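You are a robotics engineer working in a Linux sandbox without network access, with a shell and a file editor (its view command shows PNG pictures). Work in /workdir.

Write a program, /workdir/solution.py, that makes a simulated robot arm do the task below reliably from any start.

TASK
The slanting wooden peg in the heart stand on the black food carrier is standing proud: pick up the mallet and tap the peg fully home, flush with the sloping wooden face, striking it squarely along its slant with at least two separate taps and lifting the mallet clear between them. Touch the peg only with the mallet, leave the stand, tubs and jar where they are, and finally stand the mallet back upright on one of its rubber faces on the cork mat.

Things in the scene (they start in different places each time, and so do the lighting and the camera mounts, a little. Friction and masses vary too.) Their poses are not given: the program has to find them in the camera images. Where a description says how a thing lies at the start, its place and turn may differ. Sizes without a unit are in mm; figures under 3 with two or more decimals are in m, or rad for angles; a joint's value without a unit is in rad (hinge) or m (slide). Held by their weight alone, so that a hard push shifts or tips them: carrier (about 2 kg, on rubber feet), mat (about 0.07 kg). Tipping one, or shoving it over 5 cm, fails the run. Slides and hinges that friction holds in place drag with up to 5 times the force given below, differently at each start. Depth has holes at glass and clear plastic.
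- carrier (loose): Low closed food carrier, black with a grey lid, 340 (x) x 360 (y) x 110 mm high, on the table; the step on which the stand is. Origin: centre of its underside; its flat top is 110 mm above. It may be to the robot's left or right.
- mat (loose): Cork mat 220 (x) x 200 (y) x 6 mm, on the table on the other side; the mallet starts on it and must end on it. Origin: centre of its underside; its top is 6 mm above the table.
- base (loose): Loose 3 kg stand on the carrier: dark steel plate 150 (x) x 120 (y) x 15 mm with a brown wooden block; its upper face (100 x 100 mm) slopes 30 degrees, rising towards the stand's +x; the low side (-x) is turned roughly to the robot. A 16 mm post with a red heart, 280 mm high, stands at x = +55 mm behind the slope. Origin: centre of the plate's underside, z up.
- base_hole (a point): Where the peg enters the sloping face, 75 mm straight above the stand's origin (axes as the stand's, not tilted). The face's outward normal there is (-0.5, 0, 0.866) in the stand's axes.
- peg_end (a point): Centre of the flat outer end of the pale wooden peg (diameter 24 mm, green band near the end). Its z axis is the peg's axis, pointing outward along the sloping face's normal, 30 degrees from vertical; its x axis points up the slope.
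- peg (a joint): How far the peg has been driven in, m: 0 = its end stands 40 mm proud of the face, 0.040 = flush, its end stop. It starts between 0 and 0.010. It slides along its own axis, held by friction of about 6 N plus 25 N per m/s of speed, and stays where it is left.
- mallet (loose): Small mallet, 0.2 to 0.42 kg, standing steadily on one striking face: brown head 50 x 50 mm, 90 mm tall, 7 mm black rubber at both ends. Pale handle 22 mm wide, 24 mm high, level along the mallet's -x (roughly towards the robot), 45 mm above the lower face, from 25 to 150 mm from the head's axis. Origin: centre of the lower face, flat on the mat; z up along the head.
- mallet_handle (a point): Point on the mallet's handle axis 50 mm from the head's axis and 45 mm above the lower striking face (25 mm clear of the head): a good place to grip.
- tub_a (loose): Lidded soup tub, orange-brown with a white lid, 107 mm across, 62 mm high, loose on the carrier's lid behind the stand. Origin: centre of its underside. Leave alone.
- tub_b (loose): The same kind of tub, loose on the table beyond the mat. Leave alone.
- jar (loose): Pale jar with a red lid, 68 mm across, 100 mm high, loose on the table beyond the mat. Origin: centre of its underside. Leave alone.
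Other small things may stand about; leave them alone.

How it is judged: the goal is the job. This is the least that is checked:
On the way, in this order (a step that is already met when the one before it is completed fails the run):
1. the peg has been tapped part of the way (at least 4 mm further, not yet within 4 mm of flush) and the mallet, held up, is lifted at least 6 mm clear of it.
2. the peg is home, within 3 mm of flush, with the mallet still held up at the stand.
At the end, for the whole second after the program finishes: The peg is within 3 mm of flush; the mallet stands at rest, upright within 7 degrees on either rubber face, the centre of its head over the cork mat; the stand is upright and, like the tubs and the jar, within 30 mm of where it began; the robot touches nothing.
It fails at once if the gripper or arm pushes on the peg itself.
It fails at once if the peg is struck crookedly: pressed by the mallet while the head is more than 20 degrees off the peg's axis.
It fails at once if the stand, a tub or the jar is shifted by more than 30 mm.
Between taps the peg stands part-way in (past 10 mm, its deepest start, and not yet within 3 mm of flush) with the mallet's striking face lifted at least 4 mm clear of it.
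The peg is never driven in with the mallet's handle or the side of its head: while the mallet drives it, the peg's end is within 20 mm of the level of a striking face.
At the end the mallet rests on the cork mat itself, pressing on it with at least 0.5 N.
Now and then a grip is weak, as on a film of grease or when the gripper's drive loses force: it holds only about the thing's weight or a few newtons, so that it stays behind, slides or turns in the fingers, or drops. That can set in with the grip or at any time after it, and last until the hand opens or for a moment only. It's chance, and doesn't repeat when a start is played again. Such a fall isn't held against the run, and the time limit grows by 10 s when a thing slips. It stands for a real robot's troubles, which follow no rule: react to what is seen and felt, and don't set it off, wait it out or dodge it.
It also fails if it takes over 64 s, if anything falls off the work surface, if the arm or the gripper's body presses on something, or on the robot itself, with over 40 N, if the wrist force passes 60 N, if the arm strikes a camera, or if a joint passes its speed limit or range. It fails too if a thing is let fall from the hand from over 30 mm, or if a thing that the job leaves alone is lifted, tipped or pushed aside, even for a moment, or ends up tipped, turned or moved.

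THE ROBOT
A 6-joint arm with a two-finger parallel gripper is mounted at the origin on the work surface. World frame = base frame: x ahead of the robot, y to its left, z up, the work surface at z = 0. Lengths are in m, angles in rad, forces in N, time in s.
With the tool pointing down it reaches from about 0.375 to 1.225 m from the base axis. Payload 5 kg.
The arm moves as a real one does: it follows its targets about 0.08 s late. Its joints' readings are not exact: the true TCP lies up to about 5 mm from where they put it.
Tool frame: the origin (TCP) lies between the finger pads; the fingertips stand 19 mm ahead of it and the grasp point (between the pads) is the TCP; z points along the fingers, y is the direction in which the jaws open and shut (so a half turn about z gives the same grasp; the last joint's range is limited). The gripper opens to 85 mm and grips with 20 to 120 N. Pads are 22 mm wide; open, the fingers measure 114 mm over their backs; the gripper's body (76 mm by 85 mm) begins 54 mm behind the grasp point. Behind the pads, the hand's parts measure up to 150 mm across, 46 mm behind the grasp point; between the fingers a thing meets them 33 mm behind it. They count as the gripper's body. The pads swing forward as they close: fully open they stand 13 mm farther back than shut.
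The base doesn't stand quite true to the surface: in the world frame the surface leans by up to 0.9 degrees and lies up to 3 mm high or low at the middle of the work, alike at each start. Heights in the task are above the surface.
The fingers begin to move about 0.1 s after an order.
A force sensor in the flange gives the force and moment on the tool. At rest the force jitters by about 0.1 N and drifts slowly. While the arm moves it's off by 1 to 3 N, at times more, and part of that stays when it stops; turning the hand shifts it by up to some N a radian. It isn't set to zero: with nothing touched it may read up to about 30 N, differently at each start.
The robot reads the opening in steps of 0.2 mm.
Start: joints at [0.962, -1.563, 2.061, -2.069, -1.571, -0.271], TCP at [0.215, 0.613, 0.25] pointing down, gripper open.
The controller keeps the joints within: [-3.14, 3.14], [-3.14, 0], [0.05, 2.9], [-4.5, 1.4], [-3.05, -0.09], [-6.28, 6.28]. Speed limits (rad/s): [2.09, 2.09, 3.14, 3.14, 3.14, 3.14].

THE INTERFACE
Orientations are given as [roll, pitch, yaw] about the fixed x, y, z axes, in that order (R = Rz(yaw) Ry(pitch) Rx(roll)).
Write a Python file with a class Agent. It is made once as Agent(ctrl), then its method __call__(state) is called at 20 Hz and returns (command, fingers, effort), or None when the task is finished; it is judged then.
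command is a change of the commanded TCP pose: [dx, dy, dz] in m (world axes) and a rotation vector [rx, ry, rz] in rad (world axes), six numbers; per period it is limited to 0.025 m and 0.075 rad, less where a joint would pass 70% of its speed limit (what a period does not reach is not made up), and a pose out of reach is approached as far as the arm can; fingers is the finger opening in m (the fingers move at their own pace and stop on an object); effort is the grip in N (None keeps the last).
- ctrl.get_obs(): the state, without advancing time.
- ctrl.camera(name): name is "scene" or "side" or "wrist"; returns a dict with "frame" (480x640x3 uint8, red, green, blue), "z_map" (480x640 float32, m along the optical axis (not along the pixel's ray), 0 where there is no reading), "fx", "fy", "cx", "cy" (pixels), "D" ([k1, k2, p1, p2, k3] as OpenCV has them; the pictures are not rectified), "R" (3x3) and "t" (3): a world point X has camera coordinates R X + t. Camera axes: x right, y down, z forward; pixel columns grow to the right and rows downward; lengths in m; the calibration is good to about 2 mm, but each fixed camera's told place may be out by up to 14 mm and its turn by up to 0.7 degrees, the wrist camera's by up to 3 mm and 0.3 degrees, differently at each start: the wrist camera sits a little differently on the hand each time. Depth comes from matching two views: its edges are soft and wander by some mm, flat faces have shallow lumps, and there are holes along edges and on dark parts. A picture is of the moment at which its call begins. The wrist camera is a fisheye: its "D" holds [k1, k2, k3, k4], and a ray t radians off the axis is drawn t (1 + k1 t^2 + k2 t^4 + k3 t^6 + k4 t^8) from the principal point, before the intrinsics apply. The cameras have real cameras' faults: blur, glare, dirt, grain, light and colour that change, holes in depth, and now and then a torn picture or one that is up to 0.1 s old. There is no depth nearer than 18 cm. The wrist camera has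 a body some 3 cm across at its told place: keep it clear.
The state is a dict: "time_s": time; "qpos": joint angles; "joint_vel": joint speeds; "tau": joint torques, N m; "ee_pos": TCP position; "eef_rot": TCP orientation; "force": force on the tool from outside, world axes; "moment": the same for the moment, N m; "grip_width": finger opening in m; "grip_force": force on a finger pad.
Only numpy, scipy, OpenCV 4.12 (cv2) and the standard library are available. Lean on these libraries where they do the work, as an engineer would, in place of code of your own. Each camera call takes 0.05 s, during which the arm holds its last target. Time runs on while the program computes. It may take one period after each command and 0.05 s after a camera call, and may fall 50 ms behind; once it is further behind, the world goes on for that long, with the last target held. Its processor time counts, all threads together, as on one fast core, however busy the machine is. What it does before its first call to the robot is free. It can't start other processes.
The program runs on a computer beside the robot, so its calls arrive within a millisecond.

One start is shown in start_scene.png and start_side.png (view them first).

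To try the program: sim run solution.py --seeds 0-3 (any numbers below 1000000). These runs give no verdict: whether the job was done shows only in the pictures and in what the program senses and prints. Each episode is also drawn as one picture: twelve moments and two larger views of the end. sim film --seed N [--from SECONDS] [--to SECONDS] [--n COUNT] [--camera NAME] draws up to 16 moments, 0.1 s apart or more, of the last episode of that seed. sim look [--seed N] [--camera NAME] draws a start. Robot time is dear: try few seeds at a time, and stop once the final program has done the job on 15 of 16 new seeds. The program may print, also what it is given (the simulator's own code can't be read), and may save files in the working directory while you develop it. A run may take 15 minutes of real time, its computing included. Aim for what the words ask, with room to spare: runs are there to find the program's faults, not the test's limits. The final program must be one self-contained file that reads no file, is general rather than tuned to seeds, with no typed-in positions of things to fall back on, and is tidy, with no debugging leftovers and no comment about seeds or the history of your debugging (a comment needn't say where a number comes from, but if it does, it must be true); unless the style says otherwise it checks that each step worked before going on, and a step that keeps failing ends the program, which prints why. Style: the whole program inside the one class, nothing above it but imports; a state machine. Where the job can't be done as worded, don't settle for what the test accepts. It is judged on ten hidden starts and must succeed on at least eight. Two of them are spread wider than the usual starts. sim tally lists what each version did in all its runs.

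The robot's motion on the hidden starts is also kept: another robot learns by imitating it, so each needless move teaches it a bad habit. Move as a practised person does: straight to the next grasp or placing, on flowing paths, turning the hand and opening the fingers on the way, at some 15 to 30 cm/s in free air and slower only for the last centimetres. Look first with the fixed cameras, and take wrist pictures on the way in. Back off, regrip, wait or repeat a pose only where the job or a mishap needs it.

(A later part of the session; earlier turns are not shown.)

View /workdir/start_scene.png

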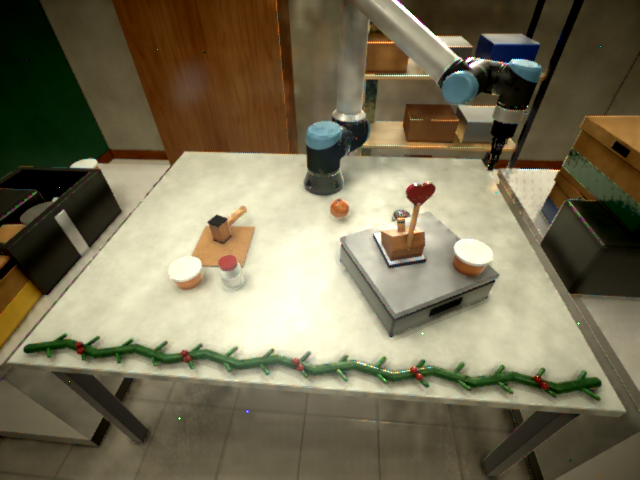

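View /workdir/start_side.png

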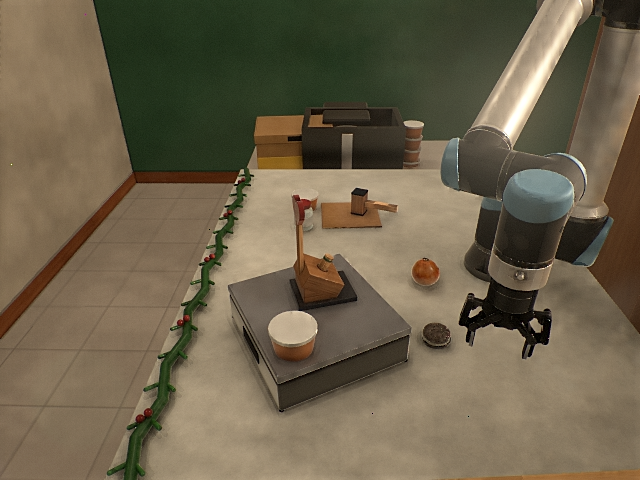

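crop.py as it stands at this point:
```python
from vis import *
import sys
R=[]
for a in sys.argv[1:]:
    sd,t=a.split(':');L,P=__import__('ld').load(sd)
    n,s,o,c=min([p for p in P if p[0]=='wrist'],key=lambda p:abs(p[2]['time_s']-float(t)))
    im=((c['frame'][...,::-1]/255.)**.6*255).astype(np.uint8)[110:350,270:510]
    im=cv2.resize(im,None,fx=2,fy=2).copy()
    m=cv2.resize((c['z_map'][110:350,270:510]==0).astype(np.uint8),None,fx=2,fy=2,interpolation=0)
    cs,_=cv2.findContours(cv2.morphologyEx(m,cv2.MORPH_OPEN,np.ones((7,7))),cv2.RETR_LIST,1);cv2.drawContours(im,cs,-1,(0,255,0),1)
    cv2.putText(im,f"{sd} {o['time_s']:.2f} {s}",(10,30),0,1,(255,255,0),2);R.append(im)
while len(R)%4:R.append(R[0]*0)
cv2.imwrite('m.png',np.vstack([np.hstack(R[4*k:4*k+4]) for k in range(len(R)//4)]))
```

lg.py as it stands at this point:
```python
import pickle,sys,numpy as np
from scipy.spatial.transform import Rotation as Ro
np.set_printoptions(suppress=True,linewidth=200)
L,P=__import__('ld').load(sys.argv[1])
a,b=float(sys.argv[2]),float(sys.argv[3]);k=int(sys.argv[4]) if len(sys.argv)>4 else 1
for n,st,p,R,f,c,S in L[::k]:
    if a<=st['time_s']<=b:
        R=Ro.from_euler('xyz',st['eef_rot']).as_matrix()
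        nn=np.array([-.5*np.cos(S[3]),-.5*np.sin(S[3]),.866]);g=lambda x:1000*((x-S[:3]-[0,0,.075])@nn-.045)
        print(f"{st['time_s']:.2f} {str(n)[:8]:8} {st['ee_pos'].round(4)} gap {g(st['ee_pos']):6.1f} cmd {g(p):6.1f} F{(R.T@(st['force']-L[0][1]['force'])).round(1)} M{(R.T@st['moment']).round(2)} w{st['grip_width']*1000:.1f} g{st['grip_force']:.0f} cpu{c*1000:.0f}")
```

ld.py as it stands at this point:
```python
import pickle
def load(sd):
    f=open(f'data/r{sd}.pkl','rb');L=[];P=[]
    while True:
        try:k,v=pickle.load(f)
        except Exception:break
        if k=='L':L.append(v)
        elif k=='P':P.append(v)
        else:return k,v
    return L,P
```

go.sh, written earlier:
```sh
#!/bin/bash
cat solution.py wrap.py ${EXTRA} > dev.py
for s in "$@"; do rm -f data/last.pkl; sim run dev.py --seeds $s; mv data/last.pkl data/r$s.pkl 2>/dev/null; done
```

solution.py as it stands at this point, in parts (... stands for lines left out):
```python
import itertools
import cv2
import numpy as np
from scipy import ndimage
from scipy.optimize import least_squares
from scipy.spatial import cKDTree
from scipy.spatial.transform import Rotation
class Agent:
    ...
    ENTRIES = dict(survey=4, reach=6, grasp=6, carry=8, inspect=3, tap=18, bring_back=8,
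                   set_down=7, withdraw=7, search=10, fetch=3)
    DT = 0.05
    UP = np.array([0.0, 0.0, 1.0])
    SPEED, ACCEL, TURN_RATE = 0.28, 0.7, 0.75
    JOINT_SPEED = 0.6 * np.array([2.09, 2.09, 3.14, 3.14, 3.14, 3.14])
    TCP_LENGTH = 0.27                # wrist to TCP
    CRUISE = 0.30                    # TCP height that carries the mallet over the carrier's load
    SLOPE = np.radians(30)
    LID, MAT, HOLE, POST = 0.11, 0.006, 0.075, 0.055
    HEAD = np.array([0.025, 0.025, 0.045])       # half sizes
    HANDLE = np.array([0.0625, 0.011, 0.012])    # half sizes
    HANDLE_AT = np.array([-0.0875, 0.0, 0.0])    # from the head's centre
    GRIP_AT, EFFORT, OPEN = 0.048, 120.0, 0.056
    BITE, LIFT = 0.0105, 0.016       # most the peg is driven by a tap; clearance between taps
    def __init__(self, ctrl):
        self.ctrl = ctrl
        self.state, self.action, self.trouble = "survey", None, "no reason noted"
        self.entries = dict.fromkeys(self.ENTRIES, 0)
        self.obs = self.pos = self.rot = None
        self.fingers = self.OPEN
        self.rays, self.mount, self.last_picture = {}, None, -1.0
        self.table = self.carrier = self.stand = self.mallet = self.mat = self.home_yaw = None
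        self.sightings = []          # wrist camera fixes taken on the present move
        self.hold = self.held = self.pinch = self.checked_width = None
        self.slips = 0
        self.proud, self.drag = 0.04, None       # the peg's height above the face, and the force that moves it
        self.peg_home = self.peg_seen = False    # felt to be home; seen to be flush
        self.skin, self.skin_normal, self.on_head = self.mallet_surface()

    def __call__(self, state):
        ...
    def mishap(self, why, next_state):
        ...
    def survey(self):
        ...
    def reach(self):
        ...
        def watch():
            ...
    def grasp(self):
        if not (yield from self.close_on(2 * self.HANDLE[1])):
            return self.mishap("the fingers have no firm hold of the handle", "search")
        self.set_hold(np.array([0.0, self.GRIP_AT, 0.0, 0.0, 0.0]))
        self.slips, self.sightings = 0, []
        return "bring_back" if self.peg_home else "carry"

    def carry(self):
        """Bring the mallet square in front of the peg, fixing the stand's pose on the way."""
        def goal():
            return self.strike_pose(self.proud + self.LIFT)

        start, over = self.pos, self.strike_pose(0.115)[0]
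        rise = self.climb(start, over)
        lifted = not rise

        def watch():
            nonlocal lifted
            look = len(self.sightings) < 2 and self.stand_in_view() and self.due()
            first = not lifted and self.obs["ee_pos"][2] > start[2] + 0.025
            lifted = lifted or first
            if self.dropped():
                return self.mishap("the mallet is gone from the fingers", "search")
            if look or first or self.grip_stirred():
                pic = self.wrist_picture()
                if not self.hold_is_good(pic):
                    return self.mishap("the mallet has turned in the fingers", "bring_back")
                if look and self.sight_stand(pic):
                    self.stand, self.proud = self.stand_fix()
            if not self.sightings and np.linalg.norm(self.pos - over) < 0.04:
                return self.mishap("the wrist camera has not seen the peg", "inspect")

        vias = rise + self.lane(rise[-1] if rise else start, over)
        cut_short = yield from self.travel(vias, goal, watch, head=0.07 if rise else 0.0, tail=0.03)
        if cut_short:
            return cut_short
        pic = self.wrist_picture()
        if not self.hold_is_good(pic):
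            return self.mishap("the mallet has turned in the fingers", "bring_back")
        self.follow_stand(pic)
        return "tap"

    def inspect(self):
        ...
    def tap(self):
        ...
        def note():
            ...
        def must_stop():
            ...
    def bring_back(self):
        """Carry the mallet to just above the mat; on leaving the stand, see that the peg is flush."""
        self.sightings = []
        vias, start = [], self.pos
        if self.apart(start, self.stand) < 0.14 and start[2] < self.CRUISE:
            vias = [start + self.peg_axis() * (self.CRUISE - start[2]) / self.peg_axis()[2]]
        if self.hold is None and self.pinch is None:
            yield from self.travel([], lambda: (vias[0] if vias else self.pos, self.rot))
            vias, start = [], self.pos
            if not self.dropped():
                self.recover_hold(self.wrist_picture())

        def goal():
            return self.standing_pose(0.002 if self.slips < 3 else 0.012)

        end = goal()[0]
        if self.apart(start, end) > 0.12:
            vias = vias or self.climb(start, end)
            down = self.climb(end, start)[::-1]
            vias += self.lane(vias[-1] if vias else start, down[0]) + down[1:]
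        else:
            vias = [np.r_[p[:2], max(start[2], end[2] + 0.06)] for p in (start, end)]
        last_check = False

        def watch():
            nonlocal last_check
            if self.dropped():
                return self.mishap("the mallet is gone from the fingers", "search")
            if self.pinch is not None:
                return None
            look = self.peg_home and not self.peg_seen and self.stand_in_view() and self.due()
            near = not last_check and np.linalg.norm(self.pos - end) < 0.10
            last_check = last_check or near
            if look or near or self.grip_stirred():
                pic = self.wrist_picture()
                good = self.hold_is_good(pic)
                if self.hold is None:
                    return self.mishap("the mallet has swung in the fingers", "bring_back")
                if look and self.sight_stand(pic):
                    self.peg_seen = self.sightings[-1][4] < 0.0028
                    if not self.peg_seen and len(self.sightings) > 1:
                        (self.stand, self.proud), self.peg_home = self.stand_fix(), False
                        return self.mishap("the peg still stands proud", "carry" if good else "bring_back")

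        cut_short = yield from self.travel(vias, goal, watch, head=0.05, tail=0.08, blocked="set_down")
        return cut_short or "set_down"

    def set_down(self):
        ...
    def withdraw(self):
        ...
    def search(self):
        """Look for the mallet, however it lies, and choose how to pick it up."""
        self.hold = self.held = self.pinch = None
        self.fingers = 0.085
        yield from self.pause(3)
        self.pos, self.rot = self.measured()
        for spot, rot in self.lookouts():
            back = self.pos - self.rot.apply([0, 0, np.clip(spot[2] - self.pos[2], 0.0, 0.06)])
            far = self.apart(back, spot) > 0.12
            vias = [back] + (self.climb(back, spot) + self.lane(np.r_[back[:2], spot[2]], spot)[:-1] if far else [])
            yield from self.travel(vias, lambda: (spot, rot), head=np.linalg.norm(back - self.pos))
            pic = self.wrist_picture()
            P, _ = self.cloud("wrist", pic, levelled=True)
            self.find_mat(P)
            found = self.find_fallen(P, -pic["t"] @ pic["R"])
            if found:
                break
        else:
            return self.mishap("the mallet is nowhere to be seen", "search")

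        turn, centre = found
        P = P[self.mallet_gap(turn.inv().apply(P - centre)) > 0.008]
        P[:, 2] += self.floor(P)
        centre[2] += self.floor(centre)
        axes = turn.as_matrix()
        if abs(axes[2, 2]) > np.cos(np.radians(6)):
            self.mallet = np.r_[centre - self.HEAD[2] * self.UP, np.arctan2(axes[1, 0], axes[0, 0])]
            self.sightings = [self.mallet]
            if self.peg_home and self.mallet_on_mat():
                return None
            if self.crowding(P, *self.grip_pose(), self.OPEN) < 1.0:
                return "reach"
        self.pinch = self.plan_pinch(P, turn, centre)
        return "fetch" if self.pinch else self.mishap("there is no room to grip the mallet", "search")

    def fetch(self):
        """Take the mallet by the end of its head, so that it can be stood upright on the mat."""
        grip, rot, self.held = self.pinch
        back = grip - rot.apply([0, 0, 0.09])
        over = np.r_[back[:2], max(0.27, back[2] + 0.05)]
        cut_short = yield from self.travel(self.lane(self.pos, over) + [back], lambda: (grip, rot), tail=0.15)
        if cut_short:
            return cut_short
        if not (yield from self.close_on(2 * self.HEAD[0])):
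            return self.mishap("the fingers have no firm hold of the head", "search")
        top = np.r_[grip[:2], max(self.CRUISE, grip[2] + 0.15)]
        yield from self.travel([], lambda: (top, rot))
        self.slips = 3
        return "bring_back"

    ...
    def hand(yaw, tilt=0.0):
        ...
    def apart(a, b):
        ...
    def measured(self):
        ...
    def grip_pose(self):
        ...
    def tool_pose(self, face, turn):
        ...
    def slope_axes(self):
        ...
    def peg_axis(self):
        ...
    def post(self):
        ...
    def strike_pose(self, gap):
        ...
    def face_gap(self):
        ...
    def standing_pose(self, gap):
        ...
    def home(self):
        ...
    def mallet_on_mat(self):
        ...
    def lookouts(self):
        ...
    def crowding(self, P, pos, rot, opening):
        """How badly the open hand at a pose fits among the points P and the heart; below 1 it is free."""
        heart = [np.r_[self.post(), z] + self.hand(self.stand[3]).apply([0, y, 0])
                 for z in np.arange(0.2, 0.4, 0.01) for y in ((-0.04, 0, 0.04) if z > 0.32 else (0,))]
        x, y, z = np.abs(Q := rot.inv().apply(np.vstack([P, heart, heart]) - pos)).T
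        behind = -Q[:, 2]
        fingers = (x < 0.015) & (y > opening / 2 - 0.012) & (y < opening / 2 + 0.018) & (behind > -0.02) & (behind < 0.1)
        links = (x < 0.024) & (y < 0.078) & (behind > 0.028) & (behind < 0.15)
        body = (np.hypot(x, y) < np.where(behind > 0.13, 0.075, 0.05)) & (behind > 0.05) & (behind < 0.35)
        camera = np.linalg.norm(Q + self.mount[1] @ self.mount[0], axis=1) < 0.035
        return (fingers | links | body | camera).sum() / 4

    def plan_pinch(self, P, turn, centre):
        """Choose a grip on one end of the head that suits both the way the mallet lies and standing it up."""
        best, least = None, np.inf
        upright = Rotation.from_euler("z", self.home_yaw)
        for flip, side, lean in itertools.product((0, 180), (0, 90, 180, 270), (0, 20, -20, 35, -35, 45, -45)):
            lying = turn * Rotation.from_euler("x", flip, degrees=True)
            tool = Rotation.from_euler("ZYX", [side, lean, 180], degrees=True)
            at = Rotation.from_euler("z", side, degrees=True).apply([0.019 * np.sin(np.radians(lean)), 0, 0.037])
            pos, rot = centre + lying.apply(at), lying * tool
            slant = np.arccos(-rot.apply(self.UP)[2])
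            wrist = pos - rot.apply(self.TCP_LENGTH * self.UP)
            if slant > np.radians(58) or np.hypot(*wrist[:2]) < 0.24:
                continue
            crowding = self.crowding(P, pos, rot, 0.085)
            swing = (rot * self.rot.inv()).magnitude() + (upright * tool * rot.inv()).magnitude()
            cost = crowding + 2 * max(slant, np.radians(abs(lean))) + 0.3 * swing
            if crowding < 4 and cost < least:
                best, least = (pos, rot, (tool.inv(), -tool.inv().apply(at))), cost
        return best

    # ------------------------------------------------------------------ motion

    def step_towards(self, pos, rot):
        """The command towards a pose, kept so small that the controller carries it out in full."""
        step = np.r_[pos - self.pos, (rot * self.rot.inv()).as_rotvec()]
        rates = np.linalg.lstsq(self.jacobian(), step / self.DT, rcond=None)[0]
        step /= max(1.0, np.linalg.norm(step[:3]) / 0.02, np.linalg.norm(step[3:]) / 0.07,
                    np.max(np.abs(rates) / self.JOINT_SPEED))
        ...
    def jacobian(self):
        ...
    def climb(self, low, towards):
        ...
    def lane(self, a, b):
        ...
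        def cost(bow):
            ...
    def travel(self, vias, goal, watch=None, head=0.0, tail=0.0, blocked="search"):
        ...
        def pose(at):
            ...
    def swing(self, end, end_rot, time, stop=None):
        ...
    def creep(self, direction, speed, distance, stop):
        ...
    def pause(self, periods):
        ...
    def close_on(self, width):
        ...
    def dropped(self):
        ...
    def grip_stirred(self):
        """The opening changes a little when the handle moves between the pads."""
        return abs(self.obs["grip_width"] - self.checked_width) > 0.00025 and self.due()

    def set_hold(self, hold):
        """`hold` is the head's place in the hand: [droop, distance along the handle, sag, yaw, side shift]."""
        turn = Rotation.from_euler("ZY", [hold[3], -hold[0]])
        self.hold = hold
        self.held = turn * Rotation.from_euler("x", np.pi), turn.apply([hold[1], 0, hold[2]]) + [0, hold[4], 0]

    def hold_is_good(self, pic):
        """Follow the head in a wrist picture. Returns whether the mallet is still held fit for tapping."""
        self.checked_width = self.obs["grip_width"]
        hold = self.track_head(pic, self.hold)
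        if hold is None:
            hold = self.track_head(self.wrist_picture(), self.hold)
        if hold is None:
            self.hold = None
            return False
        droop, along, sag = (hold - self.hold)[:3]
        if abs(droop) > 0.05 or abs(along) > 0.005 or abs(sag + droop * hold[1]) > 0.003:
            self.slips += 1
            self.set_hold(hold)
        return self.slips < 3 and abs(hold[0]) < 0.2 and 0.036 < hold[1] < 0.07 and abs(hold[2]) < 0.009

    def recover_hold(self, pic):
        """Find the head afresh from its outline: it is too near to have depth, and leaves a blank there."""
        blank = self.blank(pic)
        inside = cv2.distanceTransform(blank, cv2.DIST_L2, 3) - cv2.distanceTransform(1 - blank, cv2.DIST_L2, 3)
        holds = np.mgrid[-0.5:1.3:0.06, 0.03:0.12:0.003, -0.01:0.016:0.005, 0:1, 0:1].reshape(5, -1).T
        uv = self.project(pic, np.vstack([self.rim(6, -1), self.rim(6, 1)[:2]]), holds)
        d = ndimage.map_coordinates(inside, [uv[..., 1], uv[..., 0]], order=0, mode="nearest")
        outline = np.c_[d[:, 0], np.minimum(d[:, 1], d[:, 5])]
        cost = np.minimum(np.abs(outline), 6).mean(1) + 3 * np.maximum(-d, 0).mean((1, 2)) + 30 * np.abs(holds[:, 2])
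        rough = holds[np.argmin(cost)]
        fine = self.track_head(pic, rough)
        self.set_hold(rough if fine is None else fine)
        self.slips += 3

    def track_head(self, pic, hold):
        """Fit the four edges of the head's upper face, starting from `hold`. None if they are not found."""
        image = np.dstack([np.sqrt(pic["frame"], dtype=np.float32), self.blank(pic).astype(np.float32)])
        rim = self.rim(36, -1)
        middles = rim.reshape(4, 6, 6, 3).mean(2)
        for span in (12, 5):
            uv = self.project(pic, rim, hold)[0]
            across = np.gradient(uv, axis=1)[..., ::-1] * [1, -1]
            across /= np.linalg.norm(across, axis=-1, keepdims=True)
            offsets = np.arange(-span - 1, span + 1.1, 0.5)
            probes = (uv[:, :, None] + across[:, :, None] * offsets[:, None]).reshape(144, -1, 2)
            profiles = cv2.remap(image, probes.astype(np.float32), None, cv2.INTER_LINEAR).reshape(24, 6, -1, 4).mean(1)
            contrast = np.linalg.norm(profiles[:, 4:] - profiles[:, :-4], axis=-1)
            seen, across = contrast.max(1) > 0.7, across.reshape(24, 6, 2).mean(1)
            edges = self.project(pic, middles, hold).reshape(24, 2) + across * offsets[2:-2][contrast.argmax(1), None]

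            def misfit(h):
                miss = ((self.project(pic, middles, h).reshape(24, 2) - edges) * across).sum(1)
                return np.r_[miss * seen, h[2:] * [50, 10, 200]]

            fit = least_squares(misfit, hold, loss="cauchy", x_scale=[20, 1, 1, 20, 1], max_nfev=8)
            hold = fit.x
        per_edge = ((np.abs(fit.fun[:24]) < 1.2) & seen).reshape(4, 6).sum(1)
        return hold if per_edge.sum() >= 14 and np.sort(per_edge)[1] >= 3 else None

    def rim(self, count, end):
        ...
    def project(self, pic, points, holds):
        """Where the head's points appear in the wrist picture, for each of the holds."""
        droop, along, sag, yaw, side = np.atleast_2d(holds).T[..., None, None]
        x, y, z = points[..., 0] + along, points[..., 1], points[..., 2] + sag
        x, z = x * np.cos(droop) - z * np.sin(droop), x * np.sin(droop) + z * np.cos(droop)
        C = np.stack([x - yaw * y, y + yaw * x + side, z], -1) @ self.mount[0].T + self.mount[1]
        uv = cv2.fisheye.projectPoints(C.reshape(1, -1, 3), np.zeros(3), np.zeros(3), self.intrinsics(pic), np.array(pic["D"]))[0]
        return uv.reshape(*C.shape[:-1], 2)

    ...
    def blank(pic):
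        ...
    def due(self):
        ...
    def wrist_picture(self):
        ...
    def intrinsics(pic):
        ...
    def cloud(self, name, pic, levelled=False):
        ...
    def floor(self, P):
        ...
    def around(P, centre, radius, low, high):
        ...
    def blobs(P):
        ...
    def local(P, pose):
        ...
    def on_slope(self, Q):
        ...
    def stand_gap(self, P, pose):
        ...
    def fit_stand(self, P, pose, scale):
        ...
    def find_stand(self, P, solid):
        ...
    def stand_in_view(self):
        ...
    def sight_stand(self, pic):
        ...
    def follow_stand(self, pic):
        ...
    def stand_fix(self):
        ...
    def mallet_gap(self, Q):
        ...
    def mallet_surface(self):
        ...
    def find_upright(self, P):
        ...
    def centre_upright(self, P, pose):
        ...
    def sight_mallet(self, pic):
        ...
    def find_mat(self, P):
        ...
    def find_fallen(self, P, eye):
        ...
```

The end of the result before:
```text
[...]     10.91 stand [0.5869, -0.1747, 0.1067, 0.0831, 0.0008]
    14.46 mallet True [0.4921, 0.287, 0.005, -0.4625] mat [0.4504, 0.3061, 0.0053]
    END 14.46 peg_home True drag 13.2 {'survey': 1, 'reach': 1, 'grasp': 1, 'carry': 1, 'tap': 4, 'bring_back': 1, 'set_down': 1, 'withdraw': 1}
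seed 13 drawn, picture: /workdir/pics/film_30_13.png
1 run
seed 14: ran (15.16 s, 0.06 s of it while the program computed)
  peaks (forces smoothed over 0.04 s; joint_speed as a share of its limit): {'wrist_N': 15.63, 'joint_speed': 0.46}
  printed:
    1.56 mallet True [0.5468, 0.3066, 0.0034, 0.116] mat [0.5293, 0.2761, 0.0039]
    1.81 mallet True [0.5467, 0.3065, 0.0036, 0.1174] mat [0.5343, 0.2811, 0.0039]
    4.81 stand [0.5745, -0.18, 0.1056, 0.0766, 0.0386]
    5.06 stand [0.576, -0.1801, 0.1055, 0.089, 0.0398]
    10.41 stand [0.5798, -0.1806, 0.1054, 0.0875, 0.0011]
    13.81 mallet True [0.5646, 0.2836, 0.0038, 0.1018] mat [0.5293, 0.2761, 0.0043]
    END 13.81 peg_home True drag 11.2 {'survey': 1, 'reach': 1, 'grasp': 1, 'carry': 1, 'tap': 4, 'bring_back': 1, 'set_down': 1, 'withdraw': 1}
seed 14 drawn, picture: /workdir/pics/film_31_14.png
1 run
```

```bash
cd /workdir; cat > inj.sh <<'E'
#!/bin/bash
# seed state delay ticks width
cat > inj.py <<P

_B2 = Agent
class Agent(_B2):
    _t0 = None; _n = 0
    def __call__(s, st):
        r = _B2.__call__(s, st)
        if s.state == "$2" and s._t0 is None: s._t0 = st['time_s']
        if r is not None and s._t0 is not None and st['time_s'] >= s._t0 + $3 and s._n < $4:
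            if not s._n: print('INJECT', s._t())
            s._n += 1; return r[0], max($5, r[1]), r[2]
        return r
P
EXTRA=inj.py ./go.sh $1
E
chmod +x inj.sh; ./inj.sh 12 carry 1.2 2 0.0222; ./inj.sh 14 carry 0.9 6 0.03
```

```text
seed 12: ran (25.25 s, 0.05 s of it while the program computed)
  peaks (forces smoothed over 0.04 s; joint_speed as a share of its limit): {'wrist_N': 17.5, 'joint_speed': 0.5}
  printed:
    2.05 mallet True [0.6277, 0.2147, 0.0035, 0.2968] mat [0.6015, 0.189, 0.0037]
    2.30 mallet True [0.628, 0.2154, 0.0035, 0.3093] mat [0.5965, 0.184, 0.004]
    INJECT 5.00
    5.40 hold None
    5.40 hold [-9.5, 58.0, 3.9, 0.7, 1.6]
    5.40 stand [0.4939, -0.2837, 0.1074, -0.341, 0.0366]
    5.65 hold [-6.9, 56.2, -1.7, 0.6, 1.8]
    5.65 stand [0.4943, -0.2838, 0.1073, -0.3492, 0.0375]
    7.05 hold None
    7.05 hold None
    7.0 s, carry: the mallet has turned in the fingers; next: bring_back.
    7.85 hold [15.5, 46.5, 10.0, 0.2, 0.4]
    9.90 hold [16.1, 46.3, 10.0, 0.1, 0.5]
    12.85 mallet True [0.6271, 0.1947, 0.0043, 0.3357] mat [0.5915, 0.189, 0.0046]
    13.10 mallet True [0.6268, 0.1944, 0.0041, 0.3351] mat [0.5965, 0.184, 0.0046]
    14.70 hold [3.6, 47.5, -0.5, -0.1, 0.8]
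    15.75 hold [4.2, 46.9, -1.0, -0.1, 0.8]
    15.75 stand False
    16.00 hold [4.5, 46.7, -1.1, 0.2, 0.6]
    16.00 stand [0.4956, -0.2847, 0.1073, -0.3455, 0.0215]
    16.25 hold [3.7, 47.4, -0.7, -0.2, 1.0]
    16.25 stand [0.496, -0.2839, 0.1071, -0.3513, 0.0216]
    17.50 hold [4.5, 46.7, -1.3, 0.3, 0.4]
    18.20 hold [4.0, 47.1, -1.0, -0.0, 0.7]
    18.90 hold [3.8, 47.3, -0.8, 0.0, 0.6]
    20.55 hold [4.2, 47.0, -1.0, 0.1, 0.6]
    20.55 stand [0.499, -0.2853, 0.1072, -0.3461, 0.0005]
    21.85 hold [4.1, 47.1, -0.7, 0.2, 0.5]
    23.90 mallet True [0.6262, 0.1952, 0.0041, 0.3377] mat [0.6015, 0.189, 0.0046]
    END 23.90 peg_home True drag 12.2 {'survey': 1, 'reach': 2, 'grasp': 2, 'carry': 2, 'tap': 3, 'bring_back': 2, 'set_down': 2, 'withdraw': 2}
seed 12 drawn, picture: /workdir/pics/film_32_12.png
1 run
seed 14: ran (32.87 s, 0.53 s of it while the program computed)
  peaks (forces smoothed over 0.04 s; joint_speed as a share of its limit): {'wrist_N': 17.86, 'joint_speed': 0.47}
  printed:
    1.50 mallet True [0.5463, 0.3071, 0.0034, 0.123] mat [0.5293, 0.2761, 0.0039]
    1.75 mallet True [0.5463, 0.307, 0.0035, 0.1205] mat [0.5343, 0.2711, 0.0038]
    INJECT 4.20
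    4.35 hold [1.0, 47.2, 4.1, -0.5, 1.9]
    4.60 hold None
    4.60 hold None
    4.6 s, carry: the mallet has turned in the fingers; next: bring_back.
    4.9 s, bring_back: the mallet is gone from the fingers; next: search.
    5.95 fallen (array([-21.,   0.,  90.]), array([0.531, 0.073, 0.025]))
    19.57 mallet True [0.559, 0.2811, 0.004, 0.0948] mat [0.5243, 0.2711, 0.0044]
    19.82 mallet True [0.5591, 0.2809, 0.0036, 0.0909] mat [0.5193, 0.2761, 0.0044]
    22.43 stand [0.5747, -0.1804, 0.1057, 0.0847, 0.0388]
    22.68 stand [0.5757, -0.1802, 0.1058, 0.0839, 0.0392]
    27.98 stand [0.5791, -0.1798, 0.1053, 0.0863, 0.0007]
    31.52 mallet True [0.5489, 0.2788, 0.0038, 0.1018] mat [0.5243, 0.2811, 0.0043]
    END 31.52 peg_home True drag 12.9 {'survey': 1, 'reach': 2, 'grasp': 2, 'carry': 2, 'tap': 4, 'bring_back': 3, 'set_down': 2, 'withdraw': 2, 'search': 1, 'fetch': 1}
seed 14 drawn, picture: /workdir/pics/film_33_14.png
1 run
```

```bash
cd /workdir; python3 crop.py 12:4 12:5.4 12:5.65 12:7.05 12:7.85 12:14.7 14:4.35 14:4.6; sim film --seed 14 --from 4 --to 19.5 --n 16 --camera side; python3 lg.py 12 4.9 5.5;  python3 lg.py 12 14.1 14.8
```

View /workdir/m.png

View /workdir/pics/part_1_14.png

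```text
picture: /workdir/pics/part_1_14.png
4.90 carry    [0.5473 0.1204 0.2442] gap   65.5 cmd   84.5 F[ 0.3 -3.1  4. ] M[-0.46 -0.66  0.04] w20.4 g117 cpu0
4.95 carry    [0.5431 0.1108 0.2534] gap   73.5 cmd   91.8 F[ 1.  -4.8  3.9] M[-0.45 -0.71  0.03] w20.4 g117 cpu1
5.00 carry    [0.5388 0.101  0.2624] gap   81.3 cmd   98.5 F[ 1.5 -1.8  3.9] M[-0.44 -0.71  0.03] w20.4 g117 cpu1
5.05 carry    [0.5344 0.0908 0.271 ] gap   88.8 cmd  104.5 F[ 0.1 -3.3  3.4] M[-0.42 -0.76  0.02] w20.4 g117 cpu0
5.10 carry    [0.5299 0.0803 0.279 ] gap   95.7 cmd  109.6 F[-1.3 -1.8  4. ] M[-0.42 -0.79 -0.  ] w20.4 g117 cpu1
5.15 carry    [0.5252 0.0693 0.2863] gap  102.0 cmd  113.0 F[-0.2 -3.9 -0.3] M[-0.5  -0.57 -0.01] w22.2 g0 cpu18
5.25 carry    [0.5181 0.0535 0.2947] gap  109.4 cmd  114.0 F[ 2.3 -6.   4.9] M[ 0.12 -0.69 -0.05] w19.3 g118 cpu1
5.30 carry    [0.5144 0.0448 0.2973] gap  111.6 cmd  114.1 F[ 0.4 -4.7  3. ] M[-0.12 -0.73 -0.06] w19.3 g118 cpu0
5.35 carry    [0.5095 0.0332 0.2994] gap  113.3 cmd  114.1 F[ 0.3 -3.   3.1] M[-0.37 -0.89 -0.04] w19.3 g118 cpu0
5.40 carry    [0.504  0.0206 0.3   ] gap  103.0 cmd  104.6 F[-0.5 -4.1  3.9] M[-0.45 -1.04 -0.05] w19.3 g118 cpu45
14.10 grasp    [0.5814 0.1786 0.048 ] gap -124.2 cmd -123.3 F[ 0.9 -1.7 -0.4] M[-0.5  -0.31  0.12] w50.1 g0 cpu1
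14.15 grasp    [0.5814 0.1786 0.048 ] gap -124.2 cmd -123.3 F[ 0.8 -1.5 -0.3] M[-0.5  -0.32  0.11] w42.7 g0 cpu1
14.20 grasp    [0.5814 0.1786 0.0481] gap -124.2 cmd -123.3 F[ 0.7 -1.6 -0.2] M[-0.5  -0.31  0.12] w35.3 g0 cpu0
14.25 grasp    [0.5814 0.1786 0.0481] gap -124.1 cmd -123.3 F[ 0.6 -1.5 -0.2] M[-0.5  -0.31  0.12] w27.8 g0 cpu0
14.30 grasp    [0.5814 0.1786 0.0481] gap -124.1 cmd -123.3 F[ -5.7  -2.2 -14.4] M[-0.09 -1.68 -0.04] w21.0 g78 cpu0
14.35 carry    [0.5816 0.1786 0.0483] gap -124.0 cmd -121.8 F[-2.5 -2.6 -7.2] M[-0.09 -1.09 -0.03] w20.4 g117 cpu3
14.40 carry    [0.5815 0.1786 0.0485] gap -123.9 cmd -118.8 F[ 1.9 -2.1  1.2] M[-0.29  0.08  0.1 ] w20.4 g117 cpu0
14.45 carry    [0.5812 0.1786 0.0493] gap -123.0 cmd -114.3 F[ 0.5 -1.7  5.4] M[-0.5  -0.51  0.12] w20.4 g117 cpu0
14.50 carry    [0.5809 0.1785 0.0519] gap -120.6 cmd -108.2 F[ 0.2 -2.4  4.1] M[-0.42 -0.4   0.09] w20.4 g116 cpu1
14.55 carry    [0.5809 0.1785 0.0563] gap -116.8 cmd -100.7 F[ 1.  -1.5  6.5] M[-0.5  -0.49  0.11] w20.2 g117 cpu0
14.60 carry    [0.5808 0.1785 0.0625] gap -111.4 cmd  -91.6 F[ 0.8 -1.6  4.9] M[-0.52 -0.49  0.11] w20.2 g117 cpu0
14.65 carry    [0.5808 0.1785 0.0706] gap -104.4 cmd  -81.0 F[ 0.6 -3.5  5.7] M[-0.53 -0.5   0.12] w20.2 g117 cpu0
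14.70 carry    [0.5809 0.1785 0.0803] gap  -96.0 cmd  -68.9 F[ 0.8 -2.6  6.2] M[-0.51 -0.48  0.12] w20.2 g117 cpu17
14.80 carry    [0.5817 0.1785 0.0973] gap  -81.7 cmd  -56.8 F[ 1.3 -1.9  7.2] M[-0.6  -0.34  0.12] w20.2 g117 cpu1
```

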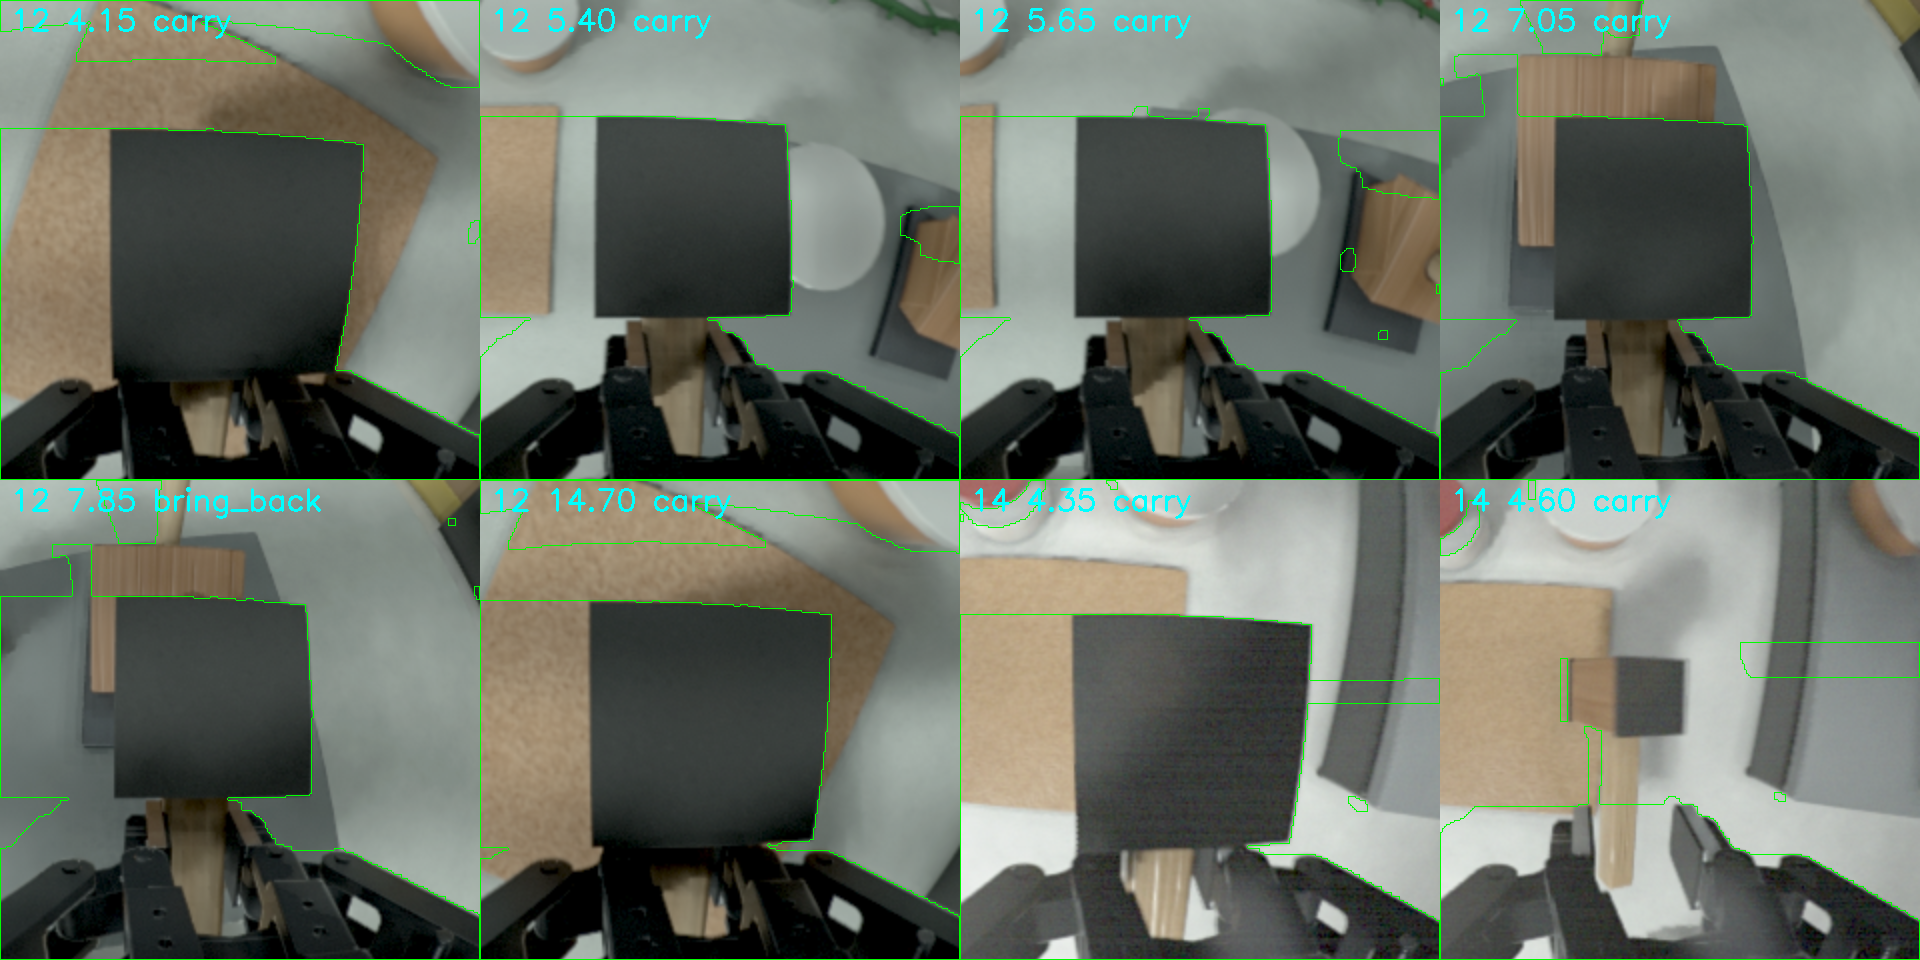

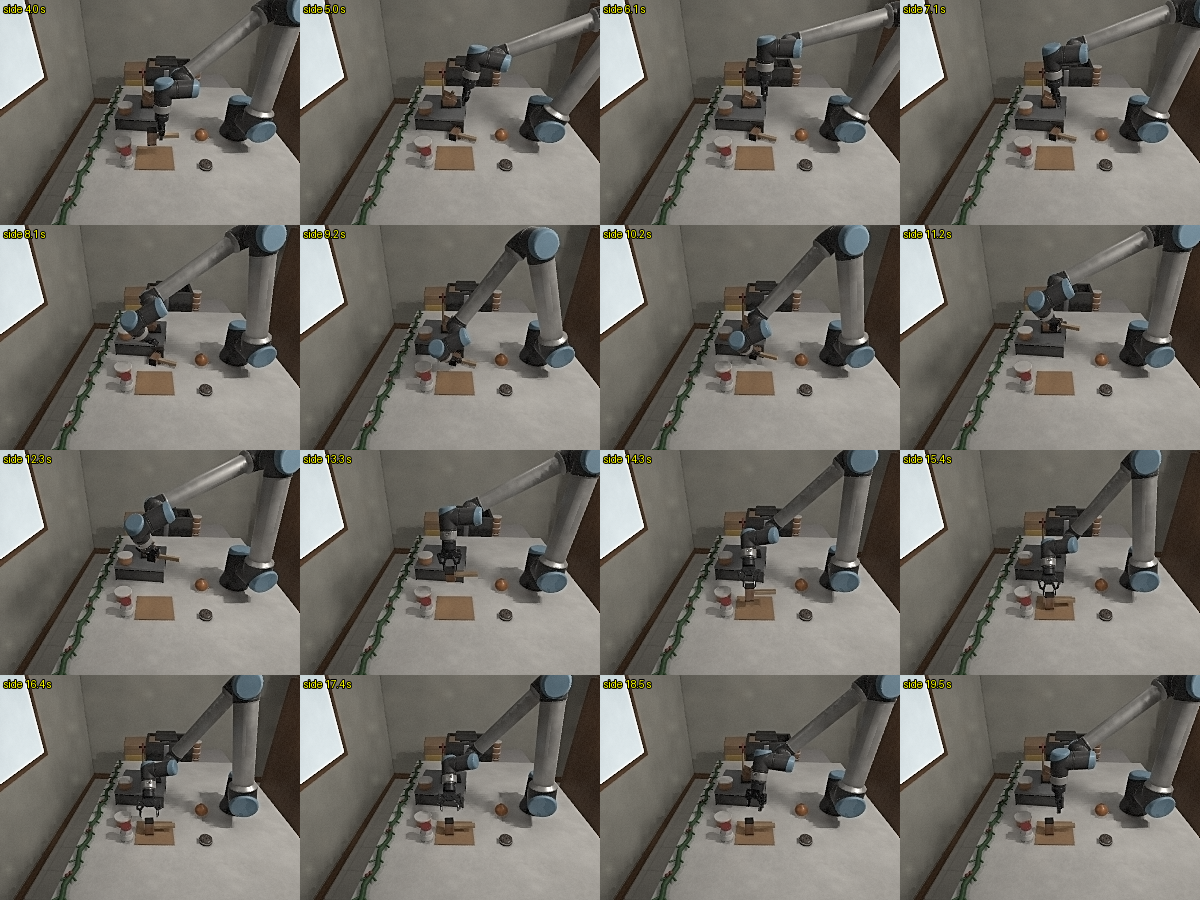

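```bash
cd /workdir; python3 - <<'E'
s=open('solution.py').read()
def rep(a,b):
    global s
    assert s.count(a)==1,(s.count(a),a)
    s=s.replace(a,b)
a=s.index("    def hold_is_good(self, pic):");b=s.index("    def track_head(self")
s=s[:a]+'''    def hold_is_good(self, pic):
        """Follow the head in a wrist picture. Returns whether the mallet is still held fit for tapping."""
        self.checked_width = self.obs["grip_width"]
        hold = self.track_head(pic, self.hold)
        if hold is None:
            hold = self.track_head(pic, self.outline_hold(pic))
        if hold is None:
            hold = self.track_head(self.wrist_picture(), self.hold)
        if hold is None:
            self.hold = None
            return False
        droop, along, sag = (hold - self.hold)[:3]
        if abs(droop) > 0.05 or abs(along) > 0.005 or abs(sag + droop * hold[1]) > 0.003:
            self.slips += 1
            self.set_hold(hold)
        return self.slips < 3 and abs(hold[0]) < 0.18 and 0.036 < hold[1] < 0.07 and abs(hold[2]) < 0.008

    def outline_hold(self, pic):
        """A rough hold from the head's outline: it is too near to have depth, and leaves a blank there."""
        blank = self.blank(pic)
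        inside = cv2.distanceTransform(blank, cv2.DIST_L2, 3) - cv2.distanceTransform(1 - blank, cv2.DIST_L2, 3)
        holds = np.mgrid[-0.5:1.3:0.07, 0.03:0.12:0.003, -0.01:0.021:0.005, 0:1, 0:1].reshape(5, -1).T
        uv = self.project(pic, np.vstack([self.rim(5, -1), self.rim(5, 1)[:2]]), holds)
        d = ndimage.map_coordinates(inside, [uv[..., 1], uv[..., 0]], order=0, mode="nearest")
        outline = np.c_[d[:, 0], np.minimum(d[:, 1], d[:, 5])]
        cost = np.minimum(np.abs(outline), 6).mean(1) + 3 * np.maximum(-d, 0).mean((1, 2)) + 30 * np.abs(holds[:, 2])
        return holds[np.argmin(cost)]

'''+s[b:]
rep('''                self.recover_hold(self.wrist_picture())
''','''                pic = self.wrist_picture()
                rough = self.outline_hold(pic)
                fine = self.track_head(pic, rough)
                self.set_hold(rough if fine is None else fine)
                self.rough_hold = fine is None
''')
rep("0.002 if self.slips < 3 else 0.012","0.015 if self.rough_hold else 0.002")
rep("        self.slips = 3\n","        self.rough_hold = True\n")
rep("        self.slips = 0\n","        self.slips, self.rough_hold = 0, False\n")
rep("self.slips, self.sightings = 0, []","self.slips, self.rough_hold, self.sightings = 0, False, []")
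rep('''            if self.pinch is not None:
                return None
''','''            if self.rough_hold:
                return None
''')
rep('''        return hold if per_edge.sum() >= 14 and np.sort(per_edge)[1] >= 3 else None''',
'''        u, v = self.project(pic, rim * [0.9, 0.9, 1], hold).round().astype(int).reshape(-1, 2).T
        solid = np.mean(pic["z_map"][v.clip(0, 479), u.clip(0, 639)] == 0) > 0.97
        return hold if solid and per_edge[:2].min() >= 3 and per_edge.sum() >= 15 else None''')
rep('''        uv = cv2.fisheye.projectPoints(C.reshape(1, -1, 3), np.zeros(3), np.zeros(3), self.intrinsics(pic), np.array(pic["D"]))[0]
        return uv.reshape(*C.shape[:-1], 2)''','''        xy = C[..., :2] / C[..., 2:]
        return cv2.fisheye.distortPoints(xy.reshape(1, -1, 2), self.intrinsics(pic), np.array(pic["D"])).reshape(xy.shape)''')
rep("> 0.00025 and","> 0.00015 and")
rep('''        lifted = not rise

        def watch():
            nonlocal lifted
            look = len(self.sightings) < 2 and self.stand_in_view() and self.due()
            first = not lifted and self.obs["ee_pos"][2] > start[2] + 0.025
            lifted = lifted or first
''','''        checks = [lambda: self.obs["ee_pos"][2] > start[2] + 0.025] if rise else []
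        checks.append(lambda: np.linalg.norm(self.pos - goal()[0]) < 0.065)

        def watch():
            look = len(self.sightings) < 2 and self.stand_in_view() and self.due()
            check = checks and checks[0]() and checks.pop(0)
''')
rep("if look or first or self.grip_stirred():","if look or check or self.grip_stirred():")
rep('''        last_check = False

        def watch():
            nonlocal last_check
''','''        checks = [lambda: np.linalg.norm(self.pos - end) < 0.08]

        def watch():
''')
rep('''            near = not last_check and np.linalg.norm(self.pos - end) < 0.10
            last_check = last_check or near
            if look or near or''','''            check = checks and checks[0]() and checks.pop(0)
            if look or check or''')
a=s.index("    def plan_pinch(");b=s.index("    # ------------------------------------------------------------------ motion")
s=s[:a]+'''    def plan_pinch(self, P, turn, centre):
        """Choose a grip on one end of the head that suits both the way the mallet lies and standing it up.

        Returns the TCP's place and turn, the mallet's pose in the hand, and its yaw on the mat; or None.
        """
        best, least = None, np.inf
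        for flip, side, lean in itertools.product((0, 180), (0, 90, 180, 270), (0, 20, -20, 35, -35, 45, -45)):
            lying = turn * Rotation.from_euler("x", flip, degrees=True)
            tool = Rotation.from_euler("ZYX", [side, lean, 180], degrees=True)
            at = Rotation.from_euler("z", side, degrees=True).apply([0.019 * np.sin(np.radians(lean)), 0, 0.037])
            pos, rot = centre + lying.apply(at), lying * tool
            slant = np.arccos(np.clip(-rot.apply(self.UP)[2], -1, 1))
            picking = self.crowding(P, pos, rot, 0.085) if slant < np.radians(58) else np.inf
            for yaw in np.arctan2(self.mat[1], self.mat[0]) + np.array([0.0, -0.8, 0.8]) if picking < 4 else ():
                upright = Rotation.from_euler("z", yaw)
                placing = self.crowding(P, self.mat + upright.apply(at + [0.03, 0, self.HEAD[2]]), upright * tool, 0.085)
                swing = (rot * self.rot.inv()).magnitude() + (upright * tool * rot.inv()).magnitude()
                cost = picking + placing + 2 * max(slant, np.radians(abs(lean))) + 0.3 * swing
                if placing < 4 and cost < least:
                    best, least = (pos, rot, (tool.inv(), -tool.inv().apply(at)), yaw), cost
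        return best

'''+s[b:]
rep("grip, rot, self.held = self.pinch","grip, rot, self.held, self.home_yaw = self.pinch")
rep('''        heart = [np.r_''','''        if np.hypot(*(pos - rot.apply(self.TCP_LENGTH * self.UP))[:2]) < 0.24:
            return np.inf            # the wrist would be too near the base's axis
        heart = [np.r_''')
rep("P = P[self.mallet_gap(turn.inv().apply(P - centre)) > 0.008]","P = P[(self.mallet_gap(turn.inv().apply(P - centre)) > 0.008) & (P[:, 2] > -0.02)]")
open('solution.py','w').write(s)
E
cat > t6.py <<'E'
import ld,time,sys,numpy as np
from solution import *
np.set_printoptions(suppress=True,precision=1)
for sd in sys.argv[1:]:
    L,P=ld.load(sd);a=Agent(None);o=[]
    M=[(c['R']@Rotation.from_euler('xyz',ob['eef_rot']).as_matrix(),c['R']@ob['ee_pos']+c['t']) for n,s,ob,c in P if n=='wrist']
    a.mount=np.median([m[0] for m in M],0),np.median([m[1] for m in M],0);n0=0
    for n,s,ob,c in P:
        if n=='wrist' and ob['grip_width']<.03:
            h=a.track_head(c,np.array([0,.048,0,0,0]));n0+=1
            if h is None or abs(h[0])>.1 or abs(h[1]-.048)>.005:
                t=time.time();r=a.outline_hold(c);t=time.time()-t;f=a.track_head(c,r);k=[57.3,1e3,1e3,57.3,1e3]
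                print(sd,round(ob['time_s'],2),s,h is not None and h*k,r*k,f is not None and f*k,round(t,3))
    print(sd,n0)
E
OMP_NUM_THREADS=1 python3 t6.py 0 1 2 3 4 5 6 7 8 9 10 11 12 13 14
```

```text
0 11
1 19
2 17
3 9
4 20
5 11
6 20
7 17
8 11
9 9
10 10
11 9
12 5.4 carry False [ 71.6 102.   -5.    0.    0. ] False 0.014
12 5.45 carry False [ 71.6 102.   -5.    0.    0. ] False 0.014
12 5.65 carry False [ 71.6 102.   -5.    0.    0. ] False 0.014
12 7.05 carry False [11.5 48.  15.   0.   0. ] [13.3 47.2 11.6 -0.1  0.7] 0.014
12 7.1 carry False [11.5 48.  15.   0.   0. ] [13.8 47.  11.2 -0.1  0.8] 0.014
12 7.85 bring_back False [ 71.6 102.   -5.    0.    0. ] False 0.014
12 9.9 bring_back False [ 71.6 102.   -5.    0.    0. ] False 0.013
12 18
13 9
14 11
```

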